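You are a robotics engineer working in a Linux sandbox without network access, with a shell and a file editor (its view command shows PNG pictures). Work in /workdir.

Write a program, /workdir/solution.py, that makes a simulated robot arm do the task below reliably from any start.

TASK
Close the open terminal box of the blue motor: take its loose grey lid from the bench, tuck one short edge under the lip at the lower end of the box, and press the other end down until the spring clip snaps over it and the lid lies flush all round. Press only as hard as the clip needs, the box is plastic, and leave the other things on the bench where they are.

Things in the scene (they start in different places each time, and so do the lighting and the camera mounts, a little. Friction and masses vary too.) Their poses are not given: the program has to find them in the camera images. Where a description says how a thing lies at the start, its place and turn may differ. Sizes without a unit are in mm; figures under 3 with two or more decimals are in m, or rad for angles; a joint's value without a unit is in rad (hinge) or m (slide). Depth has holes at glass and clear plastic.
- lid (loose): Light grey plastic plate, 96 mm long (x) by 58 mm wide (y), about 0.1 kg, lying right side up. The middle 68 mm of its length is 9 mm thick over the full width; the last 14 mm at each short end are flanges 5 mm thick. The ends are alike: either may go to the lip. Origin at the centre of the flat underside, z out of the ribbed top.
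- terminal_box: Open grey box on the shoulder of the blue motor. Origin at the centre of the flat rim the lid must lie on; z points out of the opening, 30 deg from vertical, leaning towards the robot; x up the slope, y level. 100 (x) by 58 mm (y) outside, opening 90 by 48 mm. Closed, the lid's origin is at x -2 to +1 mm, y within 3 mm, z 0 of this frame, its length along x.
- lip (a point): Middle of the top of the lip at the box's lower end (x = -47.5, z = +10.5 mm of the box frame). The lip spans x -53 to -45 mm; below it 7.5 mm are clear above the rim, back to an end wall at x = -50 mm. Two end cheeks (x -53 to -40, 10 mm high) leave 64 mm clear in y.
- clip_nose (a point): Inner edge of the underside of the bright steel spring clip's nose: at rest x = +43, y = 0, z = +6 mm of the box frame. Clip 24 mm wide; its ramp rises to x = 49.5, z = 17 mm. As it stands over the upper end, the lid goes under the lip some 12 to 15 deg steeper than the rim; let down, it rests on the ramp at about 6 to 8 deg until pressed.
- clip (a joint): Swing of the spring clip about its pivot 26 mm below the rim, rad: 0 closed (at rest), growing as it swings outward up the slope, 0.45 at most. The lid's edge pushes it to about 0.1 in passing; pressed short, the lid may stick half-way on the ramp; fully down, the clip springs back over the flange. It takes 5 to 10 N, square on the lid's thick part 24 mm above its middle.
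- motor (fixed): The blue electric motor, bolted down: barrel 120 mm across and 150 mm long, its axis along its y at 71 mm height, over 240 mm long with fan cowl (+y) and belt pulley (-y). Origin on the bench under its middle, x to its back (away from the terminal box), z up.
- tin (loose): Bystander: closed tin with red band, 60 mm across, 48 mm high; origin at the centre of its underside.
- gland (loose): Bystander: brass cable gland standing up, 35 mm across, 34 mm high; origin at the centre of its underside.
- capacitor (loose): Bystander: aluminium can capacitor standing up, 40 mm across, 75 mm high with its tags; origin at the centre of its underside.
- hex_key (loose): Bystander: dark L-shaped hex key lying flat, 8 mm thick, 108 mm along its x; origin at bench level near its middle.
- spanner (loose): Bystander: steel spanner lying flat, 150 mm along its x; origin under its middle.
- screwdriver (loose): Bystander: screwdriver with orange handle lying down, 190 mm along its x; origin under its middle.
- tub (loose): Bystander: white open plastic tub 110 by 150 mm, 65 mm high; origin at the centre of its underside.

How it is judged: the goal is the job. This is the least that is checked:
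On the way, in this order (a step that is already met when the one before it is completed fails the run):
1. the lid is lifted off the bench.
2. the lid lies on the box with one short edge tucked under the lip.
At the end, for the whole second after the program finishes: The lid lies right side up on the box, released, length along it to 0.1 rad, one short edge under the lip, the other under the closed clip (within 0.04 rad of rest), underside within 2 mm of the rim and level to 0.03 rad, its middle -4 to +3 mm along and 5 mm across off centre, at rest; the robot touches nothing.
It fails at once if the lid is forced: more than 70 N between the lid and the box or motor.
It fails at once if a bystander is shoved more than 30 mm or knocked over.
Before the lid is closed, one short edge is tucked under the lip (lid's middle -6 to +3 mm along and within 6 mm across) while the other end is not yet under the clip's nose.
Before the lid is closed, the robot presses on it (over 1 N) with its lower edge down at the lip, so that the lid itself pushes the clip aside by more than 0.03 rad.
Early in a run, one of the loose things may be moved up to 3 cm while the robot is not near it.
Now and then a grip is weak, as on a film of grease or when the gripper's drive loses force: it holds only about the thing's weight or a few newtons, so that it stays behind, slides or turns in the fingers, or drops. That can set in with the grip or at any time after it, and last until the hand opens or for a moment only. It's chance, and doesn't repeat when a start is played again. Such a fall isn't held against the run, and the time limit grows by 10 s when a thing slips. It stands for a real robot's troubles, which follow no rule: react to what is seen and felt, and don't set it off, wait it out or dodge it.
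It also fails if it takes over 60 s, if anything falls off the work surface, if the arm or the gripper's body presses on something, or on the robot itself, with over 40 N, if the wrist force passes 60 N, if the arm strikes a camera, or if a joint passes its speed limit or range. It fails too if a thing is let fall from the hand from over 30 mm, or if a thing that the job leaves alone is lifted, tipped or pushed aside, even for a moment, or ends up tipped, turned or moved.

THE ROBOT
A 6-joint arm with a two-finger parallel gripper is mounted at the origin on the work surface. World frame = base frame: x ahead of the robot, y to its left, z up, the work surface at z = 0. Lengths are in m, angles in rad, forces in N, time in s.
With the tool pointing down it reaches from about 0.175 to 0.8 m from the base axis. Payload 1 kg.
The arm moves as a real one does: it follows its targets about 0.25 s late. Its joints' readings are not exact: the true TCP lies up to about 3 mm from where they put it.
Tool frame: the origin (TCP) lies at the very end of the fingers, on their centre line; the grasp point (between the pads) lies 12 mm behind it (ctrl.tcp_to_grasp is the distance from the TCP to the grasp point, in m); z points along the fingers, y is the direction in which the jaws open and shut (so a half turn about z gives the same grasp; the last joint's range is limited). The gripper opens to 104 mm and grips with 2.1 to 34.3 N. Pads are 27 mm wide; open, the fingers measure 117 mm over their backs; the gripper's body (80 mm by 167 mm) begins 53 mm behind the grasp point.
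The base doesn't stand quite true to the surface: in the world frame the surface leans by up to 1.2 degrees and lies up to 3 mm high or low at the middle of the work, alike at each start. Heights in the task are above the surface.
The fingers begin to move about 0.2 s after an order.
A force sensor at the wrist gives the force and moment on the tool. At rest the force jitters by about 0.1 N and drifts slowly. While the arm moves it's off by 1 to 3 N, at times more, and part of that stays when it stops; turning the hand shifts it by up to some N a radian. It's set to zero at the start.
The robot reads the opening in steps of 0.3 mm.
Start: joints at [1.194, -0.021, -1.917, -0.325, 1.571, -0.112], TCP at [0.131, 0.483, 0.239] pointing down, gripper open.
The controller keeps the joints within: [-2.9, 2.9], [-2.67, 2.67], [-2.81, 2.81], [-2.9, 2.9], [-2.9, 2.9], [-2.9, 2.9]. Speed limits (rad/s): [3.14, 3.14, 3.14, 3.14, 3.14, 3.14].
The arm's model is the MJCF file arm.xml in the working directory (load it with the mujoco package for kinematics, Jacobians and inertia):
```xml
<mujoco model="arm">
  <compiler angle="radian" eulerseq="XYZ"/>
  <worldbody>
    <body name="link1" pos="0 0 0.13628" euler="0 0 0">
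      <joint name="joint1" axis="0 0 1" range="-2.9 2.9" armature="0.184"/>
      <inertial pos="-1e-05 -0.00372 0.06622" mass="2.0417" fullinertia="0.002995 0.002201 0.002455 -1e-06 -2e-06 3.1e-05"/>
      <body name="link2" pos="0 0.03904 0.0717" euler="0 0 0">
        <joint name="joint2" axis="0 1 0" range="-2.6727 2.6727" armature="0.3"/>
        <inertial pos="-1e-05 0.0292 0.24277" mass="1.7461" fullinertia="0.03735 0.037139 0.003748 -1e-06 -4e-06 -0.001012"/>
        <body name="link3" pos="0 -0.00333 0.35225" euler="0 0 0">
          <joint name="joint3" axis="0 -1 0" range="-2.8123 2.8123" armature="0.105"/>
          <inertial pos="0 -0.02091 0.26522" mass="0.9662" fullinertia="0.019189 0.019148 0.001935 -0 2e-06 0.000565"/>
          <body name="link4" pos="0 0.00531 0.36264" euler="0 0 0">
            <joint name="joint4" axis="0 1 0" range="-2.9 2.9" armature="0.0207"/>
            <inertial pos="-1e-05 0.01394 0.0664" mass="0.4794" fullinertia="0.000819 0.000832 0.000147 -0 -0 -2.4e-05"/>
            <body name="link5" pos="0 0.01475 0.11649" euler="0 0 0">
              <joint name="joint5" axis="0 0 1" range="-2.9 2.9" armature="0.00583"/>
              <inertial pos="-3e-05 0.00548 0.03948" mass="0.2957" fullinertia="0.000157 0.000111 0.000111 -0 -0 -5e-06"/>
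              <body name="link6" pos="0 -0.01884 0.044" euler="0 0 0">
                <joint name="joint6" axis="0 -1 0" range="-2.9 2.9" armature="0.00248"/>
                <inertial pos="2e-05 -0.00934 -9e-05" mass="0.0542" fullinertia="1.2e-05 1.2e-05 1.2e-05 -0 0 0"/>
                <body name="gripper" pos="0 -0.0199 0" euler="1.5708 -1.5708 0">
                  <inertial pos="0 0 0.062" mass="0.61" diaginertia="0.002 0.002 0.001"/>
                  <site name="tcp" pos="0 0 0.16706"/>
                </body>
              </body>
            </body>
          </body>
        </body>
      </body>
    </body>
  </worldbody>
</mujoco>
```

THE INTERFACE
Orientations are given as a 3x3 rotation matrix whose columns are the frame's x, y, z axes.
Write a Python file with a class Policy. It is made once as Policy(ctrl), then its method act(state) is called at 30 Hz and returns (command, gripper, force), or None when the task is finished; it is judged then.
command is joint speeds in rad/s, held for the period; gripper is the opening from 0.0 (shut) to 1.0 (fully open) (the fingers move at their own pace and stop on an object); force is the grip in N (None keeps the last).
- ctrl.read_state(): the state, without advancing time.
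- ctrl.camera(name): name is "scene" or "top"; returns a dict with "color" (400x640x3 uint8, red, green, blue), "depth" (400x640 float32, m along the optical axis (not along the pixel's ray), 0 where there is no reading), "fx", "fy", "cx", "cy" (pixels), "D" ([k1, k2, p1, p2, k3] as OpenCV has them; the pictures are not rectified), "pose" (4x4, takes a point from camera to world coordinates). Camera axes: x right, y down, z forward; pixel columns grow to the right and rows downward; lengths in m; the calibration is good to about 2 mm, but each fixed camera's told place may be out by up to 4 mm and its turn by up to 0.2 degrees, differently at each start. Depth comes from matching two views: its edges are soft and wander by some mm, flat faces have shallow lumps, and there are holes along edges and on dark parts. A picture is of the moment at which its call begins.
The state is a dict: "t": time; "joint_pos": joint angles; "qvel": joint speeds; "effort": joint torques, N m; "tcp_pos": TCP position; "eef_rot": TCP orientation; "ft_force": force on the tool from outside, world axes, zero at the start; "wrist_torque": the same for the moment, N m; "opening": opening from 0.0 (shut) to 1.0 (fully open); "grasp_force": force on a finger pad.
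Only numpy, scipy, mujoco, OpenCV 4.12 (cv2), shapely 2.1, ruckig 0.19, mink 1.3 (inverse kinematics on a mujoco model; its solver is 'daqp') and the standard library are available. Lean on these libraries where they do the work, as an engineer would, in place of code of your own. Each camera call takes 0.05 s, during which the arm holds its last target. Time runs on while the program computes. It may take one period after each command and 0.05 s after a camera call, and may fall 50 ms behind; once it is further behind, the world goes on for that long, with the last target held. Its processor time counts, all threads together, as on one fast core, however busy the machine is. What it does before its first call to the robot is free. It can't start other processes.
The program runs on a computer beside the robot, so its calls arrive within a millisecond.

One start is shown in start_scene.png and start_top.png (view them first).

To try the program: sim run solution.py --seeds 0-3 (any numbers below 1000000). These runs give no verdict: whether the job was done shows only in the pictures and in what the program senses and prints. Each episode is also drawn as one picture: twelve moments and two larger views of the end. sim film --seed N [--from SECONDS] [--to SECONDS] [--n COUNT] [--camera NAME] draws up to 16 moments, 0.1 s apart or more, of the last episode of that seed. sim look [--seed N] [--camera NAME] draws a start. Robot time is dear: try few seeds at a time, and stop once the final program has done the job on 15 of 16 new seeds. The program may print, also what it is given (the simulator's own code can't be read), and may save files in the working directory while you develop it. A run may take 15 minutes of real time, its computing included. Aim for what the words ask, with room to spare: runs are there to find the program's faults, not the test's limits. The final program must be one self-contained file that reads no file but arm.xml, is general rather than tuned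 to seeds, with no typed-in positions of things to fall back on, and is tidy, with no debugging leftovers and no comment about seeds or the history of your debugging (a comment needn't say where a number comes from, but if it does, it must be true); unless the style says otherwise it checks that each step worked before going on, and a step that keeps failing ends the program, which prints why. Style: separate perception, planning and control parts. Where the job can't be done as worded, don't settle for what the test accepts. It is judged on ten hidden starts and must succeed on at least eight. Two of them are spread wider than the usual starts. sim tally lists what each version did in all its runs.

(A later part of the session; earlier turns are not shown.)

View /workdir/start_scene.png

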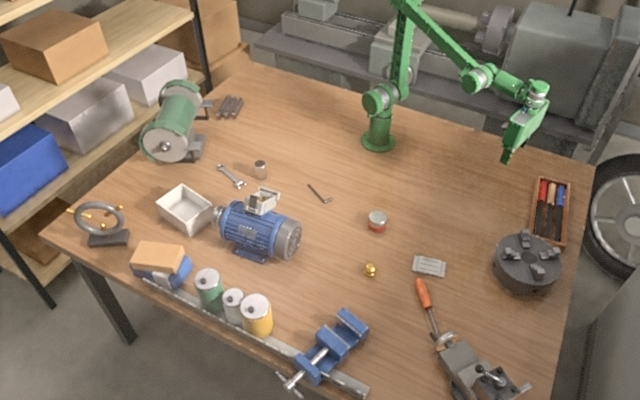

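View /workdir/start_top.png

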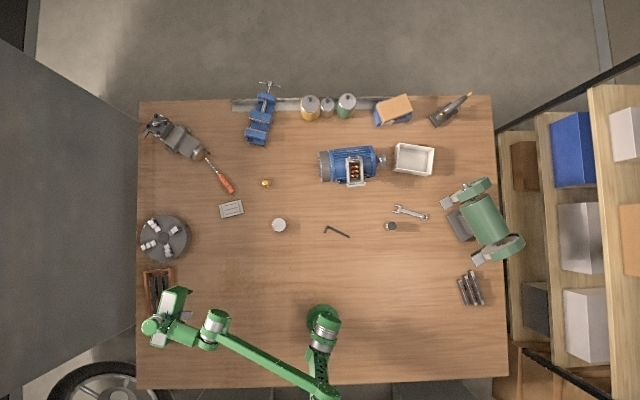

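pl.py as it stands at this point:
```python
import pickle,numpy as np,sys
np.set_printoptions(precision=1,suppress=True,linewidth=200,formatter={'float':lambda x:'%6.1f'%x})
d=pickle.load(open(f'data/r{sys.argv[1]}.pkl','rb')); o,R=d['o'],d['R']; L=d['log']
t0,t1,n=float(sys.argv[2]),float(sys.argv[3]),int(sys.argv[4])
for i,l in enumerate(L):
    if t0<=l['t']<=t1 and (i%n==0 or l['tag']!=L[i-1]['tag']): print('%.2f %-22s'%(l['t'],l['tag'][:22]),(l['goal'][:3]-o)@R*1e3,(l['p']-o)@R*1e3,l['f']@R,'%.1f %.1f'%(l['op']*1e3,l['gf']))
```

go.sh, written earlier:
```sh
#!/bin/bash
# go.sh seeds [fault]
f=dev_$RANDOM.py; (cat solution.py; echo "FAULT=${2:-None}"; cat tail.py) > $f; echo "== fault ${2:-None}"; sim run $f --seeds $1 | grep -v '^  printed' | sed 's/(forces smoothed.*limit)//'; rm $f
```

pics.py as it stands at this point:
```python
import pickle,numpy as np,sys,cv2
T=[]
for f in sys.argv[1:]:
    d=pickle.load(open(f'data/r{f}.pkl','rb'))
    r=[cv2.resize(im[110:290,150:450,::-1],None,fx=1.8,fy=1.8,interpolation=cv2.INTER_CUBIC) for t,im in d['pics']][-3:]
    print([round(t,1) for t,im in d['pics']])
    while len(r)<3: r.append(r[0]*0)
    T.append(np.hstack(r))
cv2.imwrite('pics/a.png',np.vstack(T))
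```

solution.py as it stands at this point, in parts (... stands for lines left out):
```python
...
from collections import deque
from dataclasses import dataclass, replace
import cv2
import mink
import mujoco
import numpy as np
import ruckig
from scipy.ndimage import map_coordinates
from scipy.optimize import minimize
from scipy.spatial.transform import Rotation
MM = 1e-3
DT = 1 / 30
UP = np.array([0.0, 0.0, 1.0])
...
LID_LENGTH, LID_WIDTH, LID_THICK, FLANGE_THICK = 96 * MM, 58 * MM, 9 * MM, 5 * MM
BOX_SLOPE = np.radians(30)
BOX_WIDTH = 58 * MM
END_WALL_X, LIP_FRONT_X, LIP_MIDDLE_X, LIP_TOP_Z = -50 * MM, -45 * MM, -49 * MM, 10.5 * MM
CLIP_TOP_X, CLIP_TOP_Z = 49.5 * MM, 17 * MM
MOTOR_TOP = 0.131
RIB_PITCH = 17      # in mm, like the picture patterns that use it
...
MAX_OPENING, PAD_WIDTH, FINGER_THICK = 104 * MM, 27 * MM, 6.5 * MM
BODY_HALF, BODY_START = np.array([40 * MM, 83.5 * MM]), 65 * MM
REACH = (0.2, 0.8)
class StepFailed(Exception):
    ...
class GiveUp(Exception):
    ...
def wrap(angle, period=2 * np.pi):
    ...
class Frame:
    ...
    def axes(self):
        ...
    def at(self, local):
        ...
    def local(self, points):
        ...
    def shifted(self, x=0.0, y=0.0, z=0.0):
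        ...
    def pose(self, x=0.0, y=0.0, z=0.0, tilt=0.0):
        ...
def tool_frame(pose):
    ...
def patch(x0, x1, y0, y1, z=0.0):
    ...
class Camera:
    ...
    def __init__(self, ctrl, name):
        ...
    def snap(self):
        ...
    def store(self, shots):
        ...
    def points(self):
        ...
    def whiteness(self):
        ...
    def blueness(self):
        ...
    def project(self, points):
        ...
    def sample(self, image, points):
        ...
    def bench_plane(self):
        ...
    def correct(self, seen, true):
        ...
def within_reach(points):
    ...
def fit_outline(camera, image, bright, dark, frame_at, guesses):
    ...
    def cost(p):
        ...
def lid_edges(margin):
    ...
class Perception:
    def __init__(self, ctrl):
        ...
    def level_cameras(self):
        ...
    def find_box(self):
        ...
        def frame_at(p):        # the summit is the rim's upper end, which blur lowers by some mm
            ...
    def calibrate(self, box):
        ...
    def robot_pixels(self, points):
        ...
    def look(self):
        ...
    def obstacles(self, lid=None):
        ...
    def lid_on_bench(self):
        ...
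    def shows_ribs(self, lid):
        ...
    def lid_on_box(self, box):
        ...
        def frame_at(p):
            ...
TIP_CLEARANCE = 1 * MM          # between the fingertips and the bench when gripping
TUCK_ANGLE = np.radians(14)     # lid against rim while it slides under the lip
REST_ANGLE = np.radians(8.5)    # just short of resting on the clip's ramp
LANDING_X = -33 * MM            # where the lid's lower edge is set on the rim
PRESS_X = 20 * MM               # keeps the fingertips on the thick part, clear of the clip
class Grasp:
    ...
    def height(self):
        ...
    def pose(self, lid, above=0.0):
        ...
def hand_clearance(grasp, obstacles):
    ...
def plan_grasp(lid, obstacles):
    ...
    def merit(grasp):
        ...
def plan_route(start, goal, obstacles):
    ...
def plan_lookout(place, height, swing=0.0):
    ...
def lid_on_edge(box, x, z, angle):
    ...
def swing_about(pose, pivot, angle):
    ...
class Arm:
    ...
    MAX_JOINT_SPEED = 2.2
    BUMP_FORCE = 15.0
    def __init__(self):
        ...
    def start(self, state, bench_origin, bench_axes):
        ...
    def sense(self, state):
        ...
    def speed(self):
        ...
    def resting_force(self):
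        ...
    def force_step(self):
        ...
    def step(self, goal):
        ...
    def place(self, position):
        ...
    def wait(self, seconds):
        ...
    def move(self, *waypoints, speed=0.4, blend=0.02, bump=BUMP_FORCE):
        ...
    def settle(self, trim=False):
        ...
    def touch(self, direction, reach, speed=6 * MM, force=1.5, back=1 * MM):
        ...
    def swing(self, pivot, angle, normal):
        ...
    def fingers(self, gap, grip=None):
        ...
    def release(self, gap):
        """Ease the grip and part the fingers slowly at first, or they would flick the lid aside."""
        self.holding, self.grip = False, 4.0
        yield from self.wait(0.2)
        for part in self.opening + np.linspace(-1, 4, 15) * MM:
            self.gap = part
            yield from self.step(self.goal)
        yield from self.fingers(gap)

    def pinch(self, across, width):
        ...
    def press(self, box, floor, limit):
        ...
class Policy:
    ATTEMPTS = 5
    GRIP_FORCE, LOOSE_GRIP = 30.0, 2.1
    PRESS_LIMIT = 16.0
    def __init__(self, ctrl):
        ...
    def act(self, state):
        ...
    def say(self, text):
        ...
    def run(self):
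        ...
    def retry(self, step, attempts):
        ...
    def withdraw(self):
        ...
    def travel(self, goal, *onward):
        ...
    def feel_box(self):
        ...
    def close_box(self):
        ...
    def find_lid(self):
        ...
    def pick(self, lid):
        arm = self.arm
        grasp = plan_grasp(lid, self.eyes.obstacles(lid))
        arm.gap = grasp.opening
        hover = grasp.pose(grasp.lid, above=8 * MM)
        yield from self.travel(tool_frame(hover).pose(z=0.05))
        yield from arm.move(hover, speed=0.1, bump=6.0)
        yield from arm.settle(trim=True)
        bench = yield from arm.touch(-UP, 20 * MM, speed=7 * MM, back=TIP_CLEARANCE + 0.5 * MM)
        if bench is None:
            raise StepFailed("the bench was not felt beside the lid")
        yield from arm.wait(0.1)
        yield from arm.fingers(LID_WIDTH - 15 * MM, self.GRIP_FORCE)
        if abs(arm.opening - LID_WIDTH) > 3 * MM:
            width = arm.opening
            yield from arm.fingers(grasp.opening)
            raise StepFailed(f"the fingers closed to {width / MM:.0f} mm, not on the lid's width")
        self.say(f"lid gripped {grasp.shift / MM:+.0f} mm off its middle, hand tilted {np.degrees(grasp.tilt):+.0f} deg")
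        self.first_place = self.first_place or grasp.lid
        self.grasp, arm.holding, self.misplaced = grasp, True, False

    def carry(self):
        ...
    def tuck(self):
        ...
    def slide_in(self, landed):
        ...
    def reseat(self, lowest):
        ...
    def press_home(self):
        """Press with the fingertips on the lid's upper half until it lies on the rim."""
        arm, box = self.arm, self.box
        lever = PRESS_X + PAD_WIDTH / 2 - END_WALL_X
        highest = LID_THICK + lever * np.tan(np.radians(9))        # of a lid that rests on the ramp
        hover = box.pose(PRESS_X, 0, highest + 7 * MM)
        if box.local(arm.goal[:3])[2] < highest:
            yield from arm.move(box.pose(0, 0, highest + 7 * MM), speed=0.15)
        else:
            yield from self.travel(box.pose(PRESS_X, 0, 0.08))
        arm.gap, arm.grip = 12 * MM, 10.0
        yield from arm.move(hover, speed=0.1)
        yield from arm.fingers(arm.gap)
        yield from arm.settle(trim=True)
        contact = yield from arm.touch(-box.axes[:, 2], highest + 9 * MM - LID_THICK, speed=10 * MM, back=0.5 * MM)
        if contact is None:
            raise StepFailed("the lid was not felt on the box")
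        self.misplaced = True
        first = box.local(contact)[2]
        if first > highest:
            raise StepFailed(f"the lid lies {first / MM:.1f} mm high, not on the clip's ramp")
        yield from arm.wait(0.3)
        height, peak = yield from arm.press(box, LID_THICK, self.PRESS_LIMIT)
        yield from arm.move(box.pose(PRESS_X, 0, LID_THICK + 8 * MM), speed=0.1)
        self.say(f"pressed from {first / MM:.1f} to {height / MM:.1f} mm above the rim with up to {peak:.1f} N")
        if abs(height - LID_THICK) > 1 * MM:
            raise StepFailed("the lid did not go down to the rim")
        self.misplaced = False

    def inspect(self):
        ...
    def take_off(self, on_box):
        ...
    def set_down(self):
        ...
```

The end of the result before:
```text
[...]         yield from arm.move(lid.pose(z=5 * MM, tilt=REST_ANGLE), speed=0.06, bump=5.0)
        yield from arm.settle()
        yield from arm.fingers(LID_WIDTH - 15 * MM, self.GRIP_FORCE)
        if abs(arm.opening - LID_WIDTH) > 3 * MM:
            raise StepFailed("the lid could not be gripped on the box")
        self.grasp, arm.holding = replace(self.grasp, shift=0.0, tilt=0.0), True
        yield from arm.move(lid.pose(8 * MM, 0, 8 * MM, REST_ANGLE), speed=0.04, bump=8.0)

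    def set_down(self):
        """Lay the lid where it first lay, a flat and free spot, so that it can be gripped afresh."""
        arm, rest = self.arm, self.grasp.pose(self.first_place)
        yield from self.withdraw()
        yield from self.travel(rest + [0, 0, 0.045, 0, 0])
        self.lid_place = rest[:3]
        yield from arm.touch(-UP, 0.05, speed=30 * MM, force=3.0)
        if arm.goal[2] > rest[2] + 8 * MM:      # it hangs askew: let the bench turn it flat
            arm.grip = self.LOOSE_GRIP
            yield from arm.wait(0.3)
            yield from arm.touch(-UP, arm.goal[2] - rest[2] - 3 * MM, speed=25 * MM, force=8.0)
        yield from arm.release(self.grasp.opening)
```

```bash
cd /workdir; sed -i 's/slowly at first, or they would flick the lid aside\./slowly at first, so as not to disturb the lid./' solution.py
python - <<'E'
s=open('solution.py').read()
s=s.replace('''        self.say(f"lid gripped {grasp.shift / MM:+.0f} mm off its middle, hand tilted {np.degrees(grasp.tilt):+.0f} deg")''','''        self.say(f"lid gripped {grasp.shift / MM:+.0f} mm off its middle, "
                 f"hand tilted {np.degrees(grasp.tilt):+.0f} deg")''')
s=s.replace('''        contact = yield from arm.touch(-box.axes[:, 2], highest + 9 * MM - LID_THICK, speed=10 * MM, back=0.5 * MM)''','''        reach = box.local(hover[:3])[2] - LID_THICK + 2 * MM
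        contact = yield from arm.touch(-box.axes[:, 2], reach, speed=10 * MM, back=0.5 * MM)''')
open('solution.py','w').write(s)
E
sim run solution.py --seeds 100-107 | grep -v '^  printed' | sed 's/(forces smoothed.*limit)//'
```

```text
seed 100: ran (37.87 s, 0.2 s of it while the program computed)
  peaks : {'wrist_N': 10.06, 'joint_speed': 0.65}
     11.5 s  box felt [2.5 7.2 1.7] mm from where it was seen
     18.6 s  lid gripped +0 mm off its middle, hand tilted +0 deg
     26.8 s  lid slid to -1.1 mm from the planned stop
     35.1 s  pressed from 18.1 to 8.9 mm above the rim with up to 5.3 N
     36.6 s  lid seen -1.0 mm along and +1.4 mm across the box, turned -0.00 rad
     36.6 s  the box is closed
seed 101: ran (40.57 s, 0.23 s of it while the program computed)
  peaks : {'wrist_N': 7.44, 'joint_speed': 0.57}
     13.3 s  box felt [-1.6 -1.7 -6.5] mm from where it was seen
     20.8 s  lid gripped +0 mm off its middle, hand tilted +0 deg
     29.6 s  lid slid to -2.6 mm from the planned stop
     37.8 s  pressed from 17.2 to 9.0 mm above the rim with up to 5.0 N
     39.3 s  lid seen -1.0 mm along and -1.5 mm across the box, turned -0.01 rad
     39.3 s  the box is closed
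seed 102: ran (37.93 s, 0.23 s of it while the program computed)
  peaks : {'wrist_N': 8.21, 'joint_speed': 0.68}
     11.3 s  box felt [ 0.4 -2.7  5.2] mm from where it was seen
     18.4 s  lid gripped +0 mm off its middle, hand tilted +0 deg
     27.0 s  lid slid to -1.0 mm from the planned stop
     35.1 s  pressed from 17.1 to 9.0 mm above the rim with up to 5.1 N
     36.6 s  lid seen -1.8 mm along and +0.1 mm across the box, turned +0.00 rad
     36.6 s  the box is closed
seed 103: ran (40.29 s, 0.23 s of it while the program computed)
  peaks : {'wrist_N': 10.66, 'joint_speed': 0.54}
     13.0 s  box felt [-1.2 -9.5 -0.7] mm from where it was seen
     20.2 s  lid gripped +0 mm off its middle, hand tilted +0 deg
     29.3 s  lid slid to -3.3 mm from the planned stop
     37.5 s  pressed from 14.7 to 8.7 mm above the rim with up to 5.6 N
     39.0 s  lid seen -0.5 mm along and -0.9 mm across the box, turned +0.02 rad
     39.0 s  the box is closed
seed 104: ran (37.83 s, 0.19 s of it while the program computed)
  peaks : {'wrist_N': 7.44, 'joint_speed': 0.69}
     11.5 s  box felt [ 5.6  1.1 -0.1] mm from where it was seen
     18.5 s  lid gripped +0 mm off its middle, hand tilted +0 deg
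     26.8 s  lid slid to -2.4 mm from the planned stop
     35.0 s  pressed from 16.2 to 8.8 mm above the rim with up to 5.4 N
     36.5 s  lid seen -1.6 mm along and +1.7 mm across the box, turned -0.00 rad
     36.5 s  the box is closed
seed 105: ran (39.03 s, 0.23 s of it while the program computed)
  peaks : {'wrist_N': 10.85, 'joint_speed': 0.68}
     11.8 s  box felt [-2.7 -6.3  4.8] mm from where it was seen
     19.5 s  lid gripped +0 mm off its middle, hand tilted +0 deg
     28.1 s  lid slid to -0.5 mm from the planned stop
     36.2 s  pressed from 15.9 to 8.9 mm above the rim with up to 5.3 N
     37.7 s  lid seen -2.7 mm along and -0.6 mm across the box, turned -0.01 rad
     37.7 s  the box is closed
seed 106: ran (38.2 s, 0.23 s of it while the program computed)
  peaks : {'wrist_N': 8.71, 'joint_speed': 0.65}
     11.8 s  box felt [2.5 2.5 1.7] mm from where it was seen
     18.9 s  lid gripped +0 mm off its middle, hand tilted +0 deg
     27.4 s  lid slid to -0.5 mm from the planned stop
     35.4 s  pressed from 9.0 to 8.9 mm above the rim with up to 5.4 N
     36.9 s  lid seen -2.5 mm along and -0.2 mm across the box, turned +0.01 rad
     36.9 s  the box is closed
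seed 107: ran (39.79 s, 0.19 s of it while the program computed)
  peaks : {'wrist_N': 8.95, 'joint_speed': 0.68}
     11.8 s  box felt [1.1 5.5 0.5] mm from where it was seen
     18.9 s  lid gripped +0 mm off its middle, hand tilted +0 deg
     23.8 s  the lid has moved in the fingers; seating it on the rim
     28.9 s  lid slid to -0.9 mm from the planned stop
     37.0 s  pressed from 15.6 to 8.8 mm above the rim with up to 5.3 N
     38.5 s  lid seen -1.9 mm along and -1.7 mm across the box, turned -0.02 rad
     38.5 s  the box is closed
seed 100 drawn, picture: /workdir/pics/film_47_100.png
seed 101 drawn, picture: /workdir/pics/film_47_101.png
seed 102 drawn, picture: /workdir/pics/film_47_102.png
seed 103 drawn, picture: /workdir/pics/film_47_103.png
seed 104 drawn, picture: /workdir/pics/film_47_104.png
seed 105 drawn, picture: /workdir/pics/film_47_105.png
seed 106 drawn, picture: /workdir/pics/film_47_106.png
seed 107 drawn, picture: /workdir/pics/film_47_107.png
8 run
```

```bash
cd /workdir; ./go.sh 106-107 | tee o.txt; k=$(grep -m1 ' log ' o.txt | awk '{print $2}'); python pl.py $k 31.3 35.5 3; k=$(grep ' log ' o.txt | tail -1| awk '{print $2}'); python pl.py $k 23 25.3 3
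```

```text
== fault None
seed 106: ran (38.63 s, 0.17 s of it while the program computed)
  peaks : {'wrist_N': 8.04, 'joint_speed': 0.65}
     11.8 s  box felt [2.5 2.5 1.7] mm from where it was seen
     19.1 s  lid gripped +0 mm off its middle, hand tilted +0 deg
     27.6 s  lid slid to -0.7 mm from the planned stop
     35.8 s  pressed from 16.5 to 8.9 mm above the rim with up to 5.4 N
     37.3 s  lid seen -2.4 mm along and -0.9 mm across the box, turned -0.01 rad
     37.3 s  the box is closed
    log 560_143
seed 107: ran (40.23 s, 0.18 s of it while the program computed)
  peaks : {'wrist_N': 8.95, 'joint_speed': 0.68}
     11.8 s  box felt [1.1 5.5 0.5] mm from where it was seen
     19.0 s  lid gripped +0 mm off its middle, hand tilted +0 deg
     25.0 s  the lid has moved in the fingers; seating it on the rim
     29.2 s  lid slid to +0.8 mm from the planned stop
     37.4 s  pressed from 16.5 to 8.9 mm above the rim with up to 5.0 N
     38.9 s  lid seen -1.9 mm along and -1.6 mm across the box, turned -0.02 rad
     38.9 s  the box is closed
    log 510_052
seed 106 drawn, picture: /workdir/pics/film_49_106.png
seed 107 drawn, picture: /workdir/pics/film_49_107.png
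2 run
31.38 press_home.fingers     [  20.0   -0.0   29.2] [  17.4   -0.3   29.7] [   2.9   -1.4   -0.1] 12.5 0.0
31.48 press_home.fingers     [  20.0   -0.0   29.2] [  18.7   -0.2   29.4] [   2.4   -1.8   -0.1] 11.9 0.0
31.57 press_home.settle      [  20.0   -0.0   29.2] [  19.3   -0.2   29.2] [   2.7   -1.7    0.1] 11.9 0.0
31.68 press_home.settle      [  20.0   -0.0   29.2] [  19.6   -0.3   29.1] [   2.4   -1.8    0.4] 11.9 0.0
31.77 press_home.touch       [  20.0   -0.0   28.9] [  19.7   -0.3   29.1] [   2.6   -1.8    0.3] 11.9 0.0
31.88 press_home.touch       [  20.0    0.0   27.9] [  19.8   -0.3   29.0] [   2.2   -1.5    0.4] 11.9 0.0
31.98 press_home.touch       [  20.0   -0.0   26.9] [  19.9   -0.1   28.7] [   2.6   -1.7    0.5] 11.9 0.0
32.08 press_home.touch       [  20.0   -0.0   25.9] [  19.8   -0.0   28.0] [   2.2   -1.7    0.3] 11.9 0.0
32.17 press_home.touch       [  20.0   -0.0   24.9] [  20.0   -0.0   27.3] [   2.2   -2.1   -0.1] 11.9 0.0
32.27 press_home.touch       [  20.0    0.0   23.9] [  20.0   -0.0   26.4] [   2.4   -1.9    0.0] 11.9 0.0
32.38 press_home.touch       [  20.0   -0.0   22.9] [  20.1    0.0   25.5] [   2.0   -1.7   -0.2] 11.9 0.0
32.48 press_home.touch       [  20.0   -0.0   21.9] [  20.1    0.0   24.5] [   2.5   -1.6   -0.1] 11.9 0.0
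32.58 press_home.touch       [  20.0   -0.0   20.9] [  20.1    0.0   23.6] [   2.5   -1.5   -0.0] 11.9 0.0
32.67 press_home.touch       [  20.0    0.0   19.9] [  20.1   -0.0   22.6] [   2.3   -2.0    0.3] 11.9 0.0
32.77 press_home.touch       [  20.0   -0.0   18.9] [  20.1   -0.0   21.6] [   2.8   -1.7    0.6] 11.9 0.0
32.88 press_home.touch       [  20.0   -0.0   17.9] [  20.2   -0.0   20.6] [   2.2   -1.3    0.4] 11.9 0.0
32.98 press_home.touch       [  20.0   -0.0   16.9] [  20.2   -0.0   19.6] [   2.5   -1.9    0.5] 11.9 0.0
33.08 press_home.touch       [  20.0   -0.0   15.9] [  20.2   -0.0   18.6] [   2.6   -2.0    0.0] 11.9 0.0
33.17 press_home.touch       [  20.0    0.0   14.9] [  20.3   -0.0   17.7] [   2.0   -1.8    1.0] 11.9 0.5
33.27 press_home.touch       [  20.0   -0.0   13.9] [  20.4   -0.0   16.8] [   2.1   -2.1    1.2] 11.9 0.7
33.38 press_home.touch       [  20.0   -0.0   19.7] [  20.5   -0.0   15.9] [   2.1   -1.9    1.7] 11.9 0.9
33.44 press_home             [  20.0   -0.0   17.0] [  20.5   -0.0   15.9] [   2.6   -1.6    1.4] 11.9 0.6
33.48 press_home             [  20.0   -0.0   17.0] [  20.5    0.0   16.0] [   2.5   -2.1    0.6] 11.9 0.2
33.58 press_home             [  20.0   -0.0   17.0] [  20.5    0.0   16.5] [   2.3   -1.6    0.2] 11.9 0.1
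33.67 press_home             [  20.0   -0.0   17.0] [  20.5    0.0   16.6] [   2.0   -1.3    0.5] 11.9 0.1
33.74 press_home.press       [  20.0   -0.0   16.8] [  20.6    0.0   16.8] [   2.4   -1.8    0.5] 11.9 0.1
33.77 press_home.press       [  20.0   -0.0   16.6] [  20.6    0.1   16.8] [   2.5   -1.7    0.4] 11.9 0.1
33.88 press_home.press       [  20.0   -0.0   15.9] [  20.5    0.1   16.9] [   2.6   -2.1    0.4] 11.9 0.1
33.98 press_home.press       [  20.0   -0.0   15.2] [  20.5    0.1   16.9] [   2.4   -1.8    0.4] 11.9 0.1
34.08 press_home.press       [  20.0   -0.0   14.5] [  20.7    0.1   17.1] [   2.3   -1.8    0.5] 11.9 0.1
34.17 press_home.press       [  20.0    0.0   13.8] [  20.8    0.0   16.7] [   2.3   -1.5    2.0] 11.9 0.8
34.27 press_home.press       [  20.1    0.1   13.1] [  20.7    0.0   16.0] [   3.8   -1.2    2.1] 11.9 1.0
34.38 press_home.press       [  20.1    0.1   12.4] [  20.8    0.1   15.2] [   3.5   -1.8    3.0] 11.9 1.3
34.48 press_home.press       [  20.2    0.1   11.7] [  20.9    0.1   14.4] [   4.0   -1.1    2.4] 11.9 0.1
34.58 press_home.press       [  20.2    0.1   11.0] [  19.1   -0.4   12.2] [   2.5   -1.8   -0.1] 11.9 0.0
34.67 press_home.press       [  20.2    0.1   10.3] [  18.8   -0.1   11.2] [   2.5   -2.2    0.2] 11.9 0.0
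34.77 press_home.press       [  20.2    0.1    9.6] [  19.1    0.0   10.7] [   2.3   -1.8    0.2] 11.9 0.0
34.88 press_home.press       [  20.2    0.1    8.9] [  19.6    0.1   10.3] [   2.5   -1.5    0.1] 11.9 0.0
34.98 press_home.press       [  20.2    0.1    8.6] [  19.9    0.1    9.8] [   2.4   -1.4    0.1] 11.9 0.0
35.08 press_home.press       [  20.2    0.1    8.4] [  20.1    0.1    9.3] [   2.4   -1.8    0.2] 11.9 0.0
35.17 press_home.press       [  20.2    0.1    8.1] [  20.2    0.1    9.0] [   0.9   -1.7    2.0] 11.9 1.0
35.27 press_home.press       [  20.1    0.1    7.9] [  20.5   -0.1    9.0] [   0.8   -1.9    3.4] 11.9 1.5
35.38 press_home.press       [  20.0    0.0    7.6] [  20.8   -0.2    8.9] [   0.8   -1.8    4.8] 11.9 2.1
35.44 press_home.move        [  20.0    0.0    7.6] [  21.0   -0.2    8.9] [   0.8   -1.6    5.7] 11.9 2.6
35.48 press_home.move        [  20.0    0.0    8.0] [  21.1   -0.2    8.9] [   1.0   -1.8    6.0] 11.9 2.9
23.08 carry.carry.settle     [  13.3    0.0   18.6] [  14.1    0.1   19.9] [  -2.8    0.3   -0.9] 57.9 30.0
23.18 carry.carry.settle     [  13.3    0.0   18.6] [  13.7    0.1   19.1] [  -2.7   -0.0   -1.3] 57.9 30.0
23.28 carry.carry.settle     [  13.3    0.0   18.6] [  13.5    0.1   18.8] [  -2.5    0.4   -1.2] 57.9 30.0
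23.38 tuck.touch             [  13.3    0.0   18.3] [  13.4    0.1   18.6] [  -2.9    0.3   -1.0] 57.9 30.0
23.48 tuck.touch             [  13.3    0.0   17.6] [  13.3    0.1   18.5] [  -2.8    0.3   -1.2] 57.9 30.0
23.58 tuck.touch             [  13.3    0.0   16.9] [  13.2    0.1   18.2] [  -2.8    0.3   -1.3] 57.9 30.0
23.68 tuck.touch             [  13.3    0.0   16.2] [  12.9    0.1   17.7] [  -2.8    0.1   -0.9] 57.9 30.0
23.78 tuck.touch             [  13.3    0.0   15.5] [  12.5    0.0   16.9] [  -3.0   -0.2   -0.9] 57.9 30.0
23.88 tuck.touch             [  13.3    0.0   14.8] [  12.1   -0.0   16.2] [  -3.0    0.2   -0.9] 57.9 30.0
23.98 tuck.touch             [  13.3    0.0   14.1] [  12.3   -0.4   15.7] [  -2.7    0.1   -0.8] 57.9 30.0
24.08 tuck.touch             [  13.3    0.0   13.4] [  12.6   -0.6   15.1] [  -2.6    0.1   -1.2] 57.9 30.0
24.18 tuck.touch             [  13.3    0.0   12.7] [  12.8   -0.6   14.5] [  -2.8    0.1   -1.3] 57.9 30.0
24.28 tuck.touch             [  13.3    0.0   12.0] [  12.9   -0.5   13.8] [  -2.9   -0.0   -1.2] 57.9 30.0
24.38 tuck.touch             [  13.3   -0.0   11.3] [  13.0   -0.4   13.1] [  -3.0    0.3   -1.4] 57.9 30.0
24.48 tuck.touch             [  13.3    0.0   10.6] [  13.1   -0.3   12.4] [  -2.8   -0.1   -0.9] 57.9 30.0
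24.58 tuck.touch             [  13.3    0.0   10.1] [  13.3   -0.3   11.9] [  -2.9   -0.1   -0.5] 57.9 30.0
24.68 tuck.touch             [  13.3    0.0   10.1] [  13.3   -0.3   11.2] [  -2.8    0.4   -0.5] 57.9 30.0
24.78 tuck.touch             [  13.3    0.0   10.1] [  13.3   -0.3   10.6] [  -3.3    0.6    0.0] 57.9 30.0
24.88 tuck.touch             [  13.3    0.0   11.6] [  13.4   -0.4   10.5] [  -3.5    0.3    1.4] 57.9 30.0
24.98 tuck.move              [  13.3   -0.0   11.2] [  13.4   -0.4   10.5] [  -3.6    0.2    1.6] 57.9 30.0
25.02 tuck.reseat            [  13.3   -0.0   11.2] [  13.4   -0.4   10.5] [  -3.4    0.2    1.9] 57.9 30.0
25.08 tuck.reseat            [  13.3   -0.0   11.2] [  13.3   -0.4   10.5] [  -3.3    0.2    1.2] 58.2 2.1
25.18 tuck.reseat            [  13.3   -0.0   11.2] [  13.3   -0.3   10.5] [  -2.8    0.3    0.7] 58.2 2.1
25.22 tuck.reseat.touch      [  13.3   -0.0   10.8] [  13.3   -0.3   10.5] [  -3.0    0.2    0.5] 58.2 2.1
25.28 tuck.reseat.touch      [  13.3    0.0   10.2] [  13.3   -0.3   10.5] [  -3.0    0.1   -0.4] 58.2 2.1
```

```bash
cd /workdir; sim run solution.py --seeds 108-115 | grep -v '^  printed' | sed 's/(forces smoothed.*limit)//' | grep -v drawn
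python - <<'E'
import cv2,glob,numpy as np,re
T=[]
for s in range(100,116):
    f=sorted(glob.glob(f'pics/film_*_{s}.png'),key=lambda f:int(f.split('_')[1]))[0]
    im=cv2.imread(f); top=im[675:,:600]; b=top.astype(int); m=(b[...,0]>b[...,2]+40); m[:150]=0; m[:,:230]=0; m[:,420:]=0; m[280:]=0
    v,u=np.median(np.argwhere(m),0).astype(int)
    t=cv2.resize(top[v-28:v+42,u-35:u+35],None,fx=5,fy=5,interpolation=cv2.INTER_CUBIC); cv2.putText(t,str(s),(4,20),0,.7,(0,255,255),2); T.append(t)
cv2.imwrite('pics/a.png',np.vstack([np.hstack(T[i:i+4]) for i in range(0,16,4)]))
E
sim tally | tail -4
```

View /workdir/pics/a.png

```text
seed 108: ran (37.91 s, 0.21 s of it while the program computed)
  peaks : {'wrist_N': 8.34, 'joint_speed': 0.64}
     11.9 s  box felt [ 1.6  3.1 -0.8] mm from where it was seen
     18.6 s  lid gripped +0 mm off its middle, hand tilted +0 deg
     26.9 s  lid slid to -2.0 mm from the planned stop
     35.1 s  pressed from 16.9 to 9.1 mm above the rim with up to 5.3 N
     36.6 s  lid seen -1.5 mm along and +0.2 mm across the box, turned -0.01 rad
     36.6 s  the box is closed
seed 109: ran (37.91 s, 0.14 s of it while the program computed)
  peaks : {'wrist_N': 8.33, 'joint_speed': 0.67}
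     11.8 s  box felt [ 1.2  5.5 -1.6] mm from where it was seen
     18.8 s  lid gripped +0 mm off its middle, hand tilted +0 deg
     26.8 s  lid slid to +0.0 mm from the planned stop
     35.1 s  pressed from 17.5 to 8.9 mm above the rim with up to 5.8 N
     36.6 s  lid seen -2.4 mm along and -1.2 mm across the box, turned -0.01 rad
     36.6 s  the box is closed
seed 110: ran (39.73 s, 0.16 s of it while the program computed)
  peaks : {'wrist_N': 7.59, 'joint_speed': 0.61}
     12.6 s  box felt [ 6.3 -0.4 -6.4] mm from where it was seen
     19.8 s  lid gripped +0 mm off its middle, hand tilted +0 deg
     28.7 s  lid slid to -2.7 mm from the planned stop
     36.9 s  pressed from 16.6 to 8.8 mm above the rim with up to 5.0 N
     38.4 s  lid seen -3.0 mm along and -1.2 mm across the box, turned -0.00 rad
     38.4 s  the box is closed
seed 111: ran (45.67 s, 0.27 s of it while the program computed)
  peaks : {'wrist_N': 7.75, 'joint_speed': 0.59}
     12.3 s  box felt [ 2.8  4.8 -0.9] mm from where it was seen
     19.4 s  lid gripped +0 mm off its middle, hand tilted +0 deg
     20.0 s  failed: the lid slipped out of the fingers
     26.2 s  lid gripped +0 mm off its middle, hand tilted +0 deg
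     34.7 s  lid slid to -1.6 mm from the planned stop
     42.9 s  pressed from 17.5 to 9.1 mm above the rim with up to 5.5 N
     44.4 s  lid seen -1.2 mm along and -0.3 mm across the box, turned +0.04 rad
     44.4 s  the box is closed
seed 112: ran (38.7 s, 0.2 s of it while the program computed)
  peaks : {'wrist_N': 9.41, 'joint_speed': 0.65}
     11.5 s  box felt [ 2.4 -5.2  0.6] mm from where it was seen
     18.5 s  lid gripped +0 mm off its middle, hand tilted +0 deg
     27.6 s  lid slid to -4.5 mm from the planned stop
     35.9 s  pressed from 17.1 to 8.9 mm above the rim with up to 5.0 N
     37.4 s  lid seen -1.6 mm along and -0.8 mm across the box, turned +0.00 rad
     37.4 s  the box is closed
seed 113: ran (40.75 s, 0.22 s of it while the program computed)
  peaks : {'wrist_N': 8.39, 'joint_speed': 0.59}
     13.5 s  box felt [-5.6 -3.6 -5.4] mm from where it was seen
     20.9 s  lid gripped +0 mm off its middle, hand tilted +0 deg
     29.8 s  lid slid to -0.4 mm from the planned stop
     38.0 s  pressed from 18.0 to 8.9 mm above the rim with up to 5.4 N
     39.5 s  lid seen -1.9 mm along and -0.9 mm across the box, turned -0.04 rad
     39.5 s  the box is closed
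seed 114: ran (39.78 s, 0.21 s of it while the program computed)
  peaks : {'wrist_N': 9.9, 'joint_speed': 0.58}
     13.0 s  box felt [ 1.   3.9 -5.8] mm from where it was seen
     20.0 s  lid gripped +0 mm off its middle, hand tilted +0 deg
     28.8 s  lid slid to -2.2 mm from the planned stop
     37.0 s  pressed from 17.2 to 9.1 mm above the rim with up to 5.9 N
     38.5 s  lid seen -2.4 mm along and -0.8 mm across the box, turned +0.01 rad
     38.5 s  the box is closed
seed 115: ran (36.93 s, 0.17 s of it while the program computed)
  peaks : {'wrist_N': 7.48, 'joint_speed': 0.61}
     10.7 s  box felt [ 2.1 -0.3  6.7] mm from where it was seen
     17.5 s  lid gripped +0 mm off its middle, hand tilted +0 deg
     25.9 s  lid slid to -1.9 mm from the planned stop
     34.1 s  pressed from 17.5 to 8.8 mm above the rim with up to 5.2 N
     35.6 s  lid seen -1.6 mm along and -1.6 mm across the box, turned +0.01 rad
     35.6 s  the box is closed
8 run
version 22, dev_8291.py: 1 runs, on seeds 5; peak wrist force 15 N, highest fall 77 mm, largest shift of a thing to be left alone 2 mm
version 23, dev_21167.py: 1 runs, on seeds 8; peak wrist force 16 N, highest fall 0 mm, largest shift of a thing to be left alone 0 mm
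version 24, solution.py as it stands: 16 runs, on seeds 100-115; peak wrist force 11 N, highest fall 18 mm, largest shift of a thing to be left alone 0 mm
version 25, dev_2889.py: 2 runs, on seeds 106-107; peak wrist force 9 N, highest fall 0 mm, largest shift of a thing to be left alone 0 mm
```

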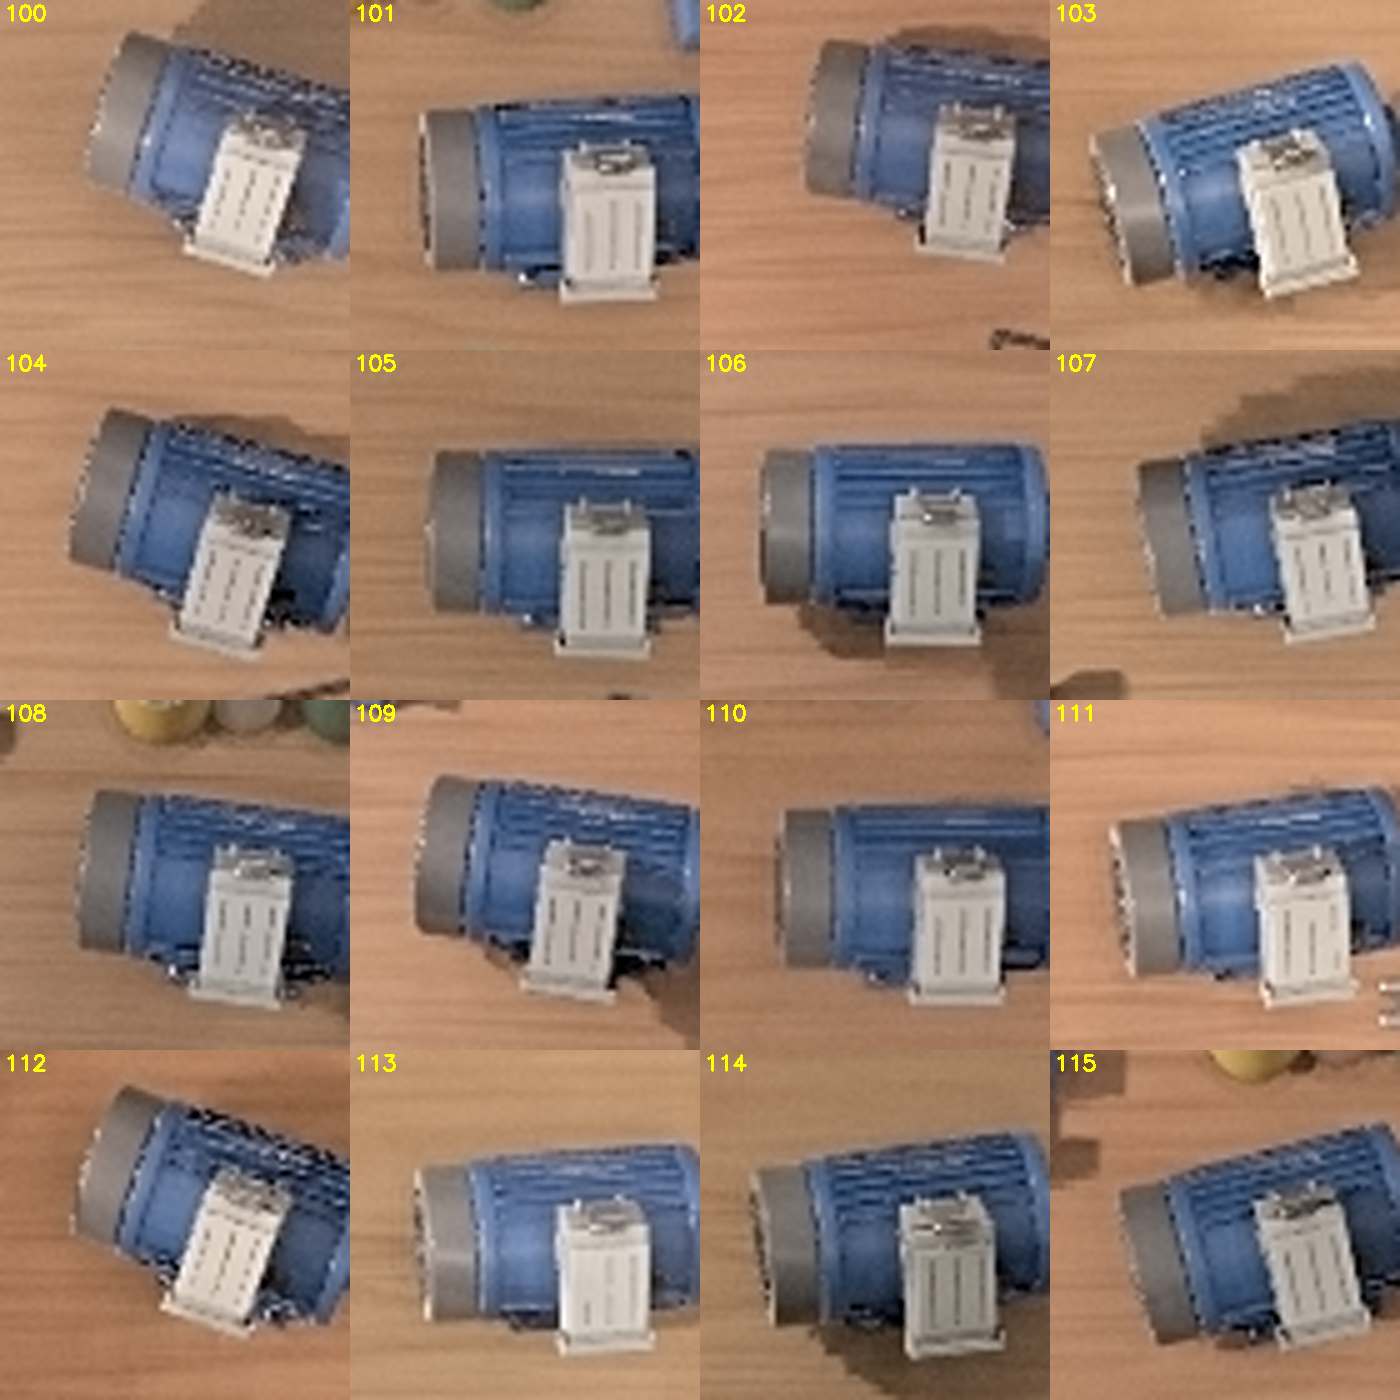

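```bash
cd /workdir; sim tally; rm -rf dev.py e1.py grab.py lib.py percep.py v.py off.py pl.py pl2.py pics.py fin.py tail.py go.sh o.txt data __pycache__; ls; grep -niE 'seed|debug|pickle|open\(' solution.py; wc -l solution.py
```

```text
versions 1-13: 29 runs
version 14, dev_24651.py: 1 runs, on seeds 9; peak wrist force 9 N, highest fall 0 mm, largest shift of a thing to be left alone 0 mm
version 15, dev_2654.py: 1 runs, on seeds 10; peak wrist force 14 N, highest fall 0 mm, largest shift of a thing to be left alone 0 mm
version 16, dev_17790.py: 1 runs, on seeds 11; peak wrist force 15 N, highest fall 74 mm, largest shift of a thing to be left alone 4 mm
version 17, dev_10004.py: 1 runs, on seeds 12; peak wrist force 12 N, highest fall 4 mm, largest shift of a thing to be left alone 0 mm
version 18, dev_13411.py: 1 runs, on seeds 13; peak wrist force 8 N, highest fall 0 mm, largest shift of a thing to be left alone 0 mm
version 19, dev_9549.py: 1 runs, on seeds 14; peak wrist force 19 N, highest fall 0 mm, largest shift of a thing to be left alone 0 mm
version 20, dev_19771.py: 1 runs, on seeds 15; peak wrist force 10 N, highest fall 67 mm, largest shift of a thing to be left alone 2 mm
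version 21, dev_5133.py: 1 runs, on seeds 5; peak wrist force 15 N, highest fall 84 mm, largest shift of a thing to be left alone 2 mm
version 22, dev_8291.py: 1 runs, on seeds 5; peak wrist force 15 N, highest fall 77 mm, largest shift of a thing to be left alone 2 mm
version 23, dev_21167.py: 1 runs, on seeds 8; peak wrist force 16 N, highest fall 0 mm, largest shift of a thing to be left alone 0 mm
version 24, solution.py as it stands: 16 runs, on seeds 100-115; peak wrist force 11 N, highest fall 18 mm, largest shift of a thing to be left alone 0 mm
version 25, dev_2889.py: 2 runs, on seeds 106-107; peak wrist force 9 N, highest fall 0 mm, largest shift of a thing to be left alone 0 mm
arm.xml
pics
solution.py
start_scene.png
start_top.png
892 solution.py
```

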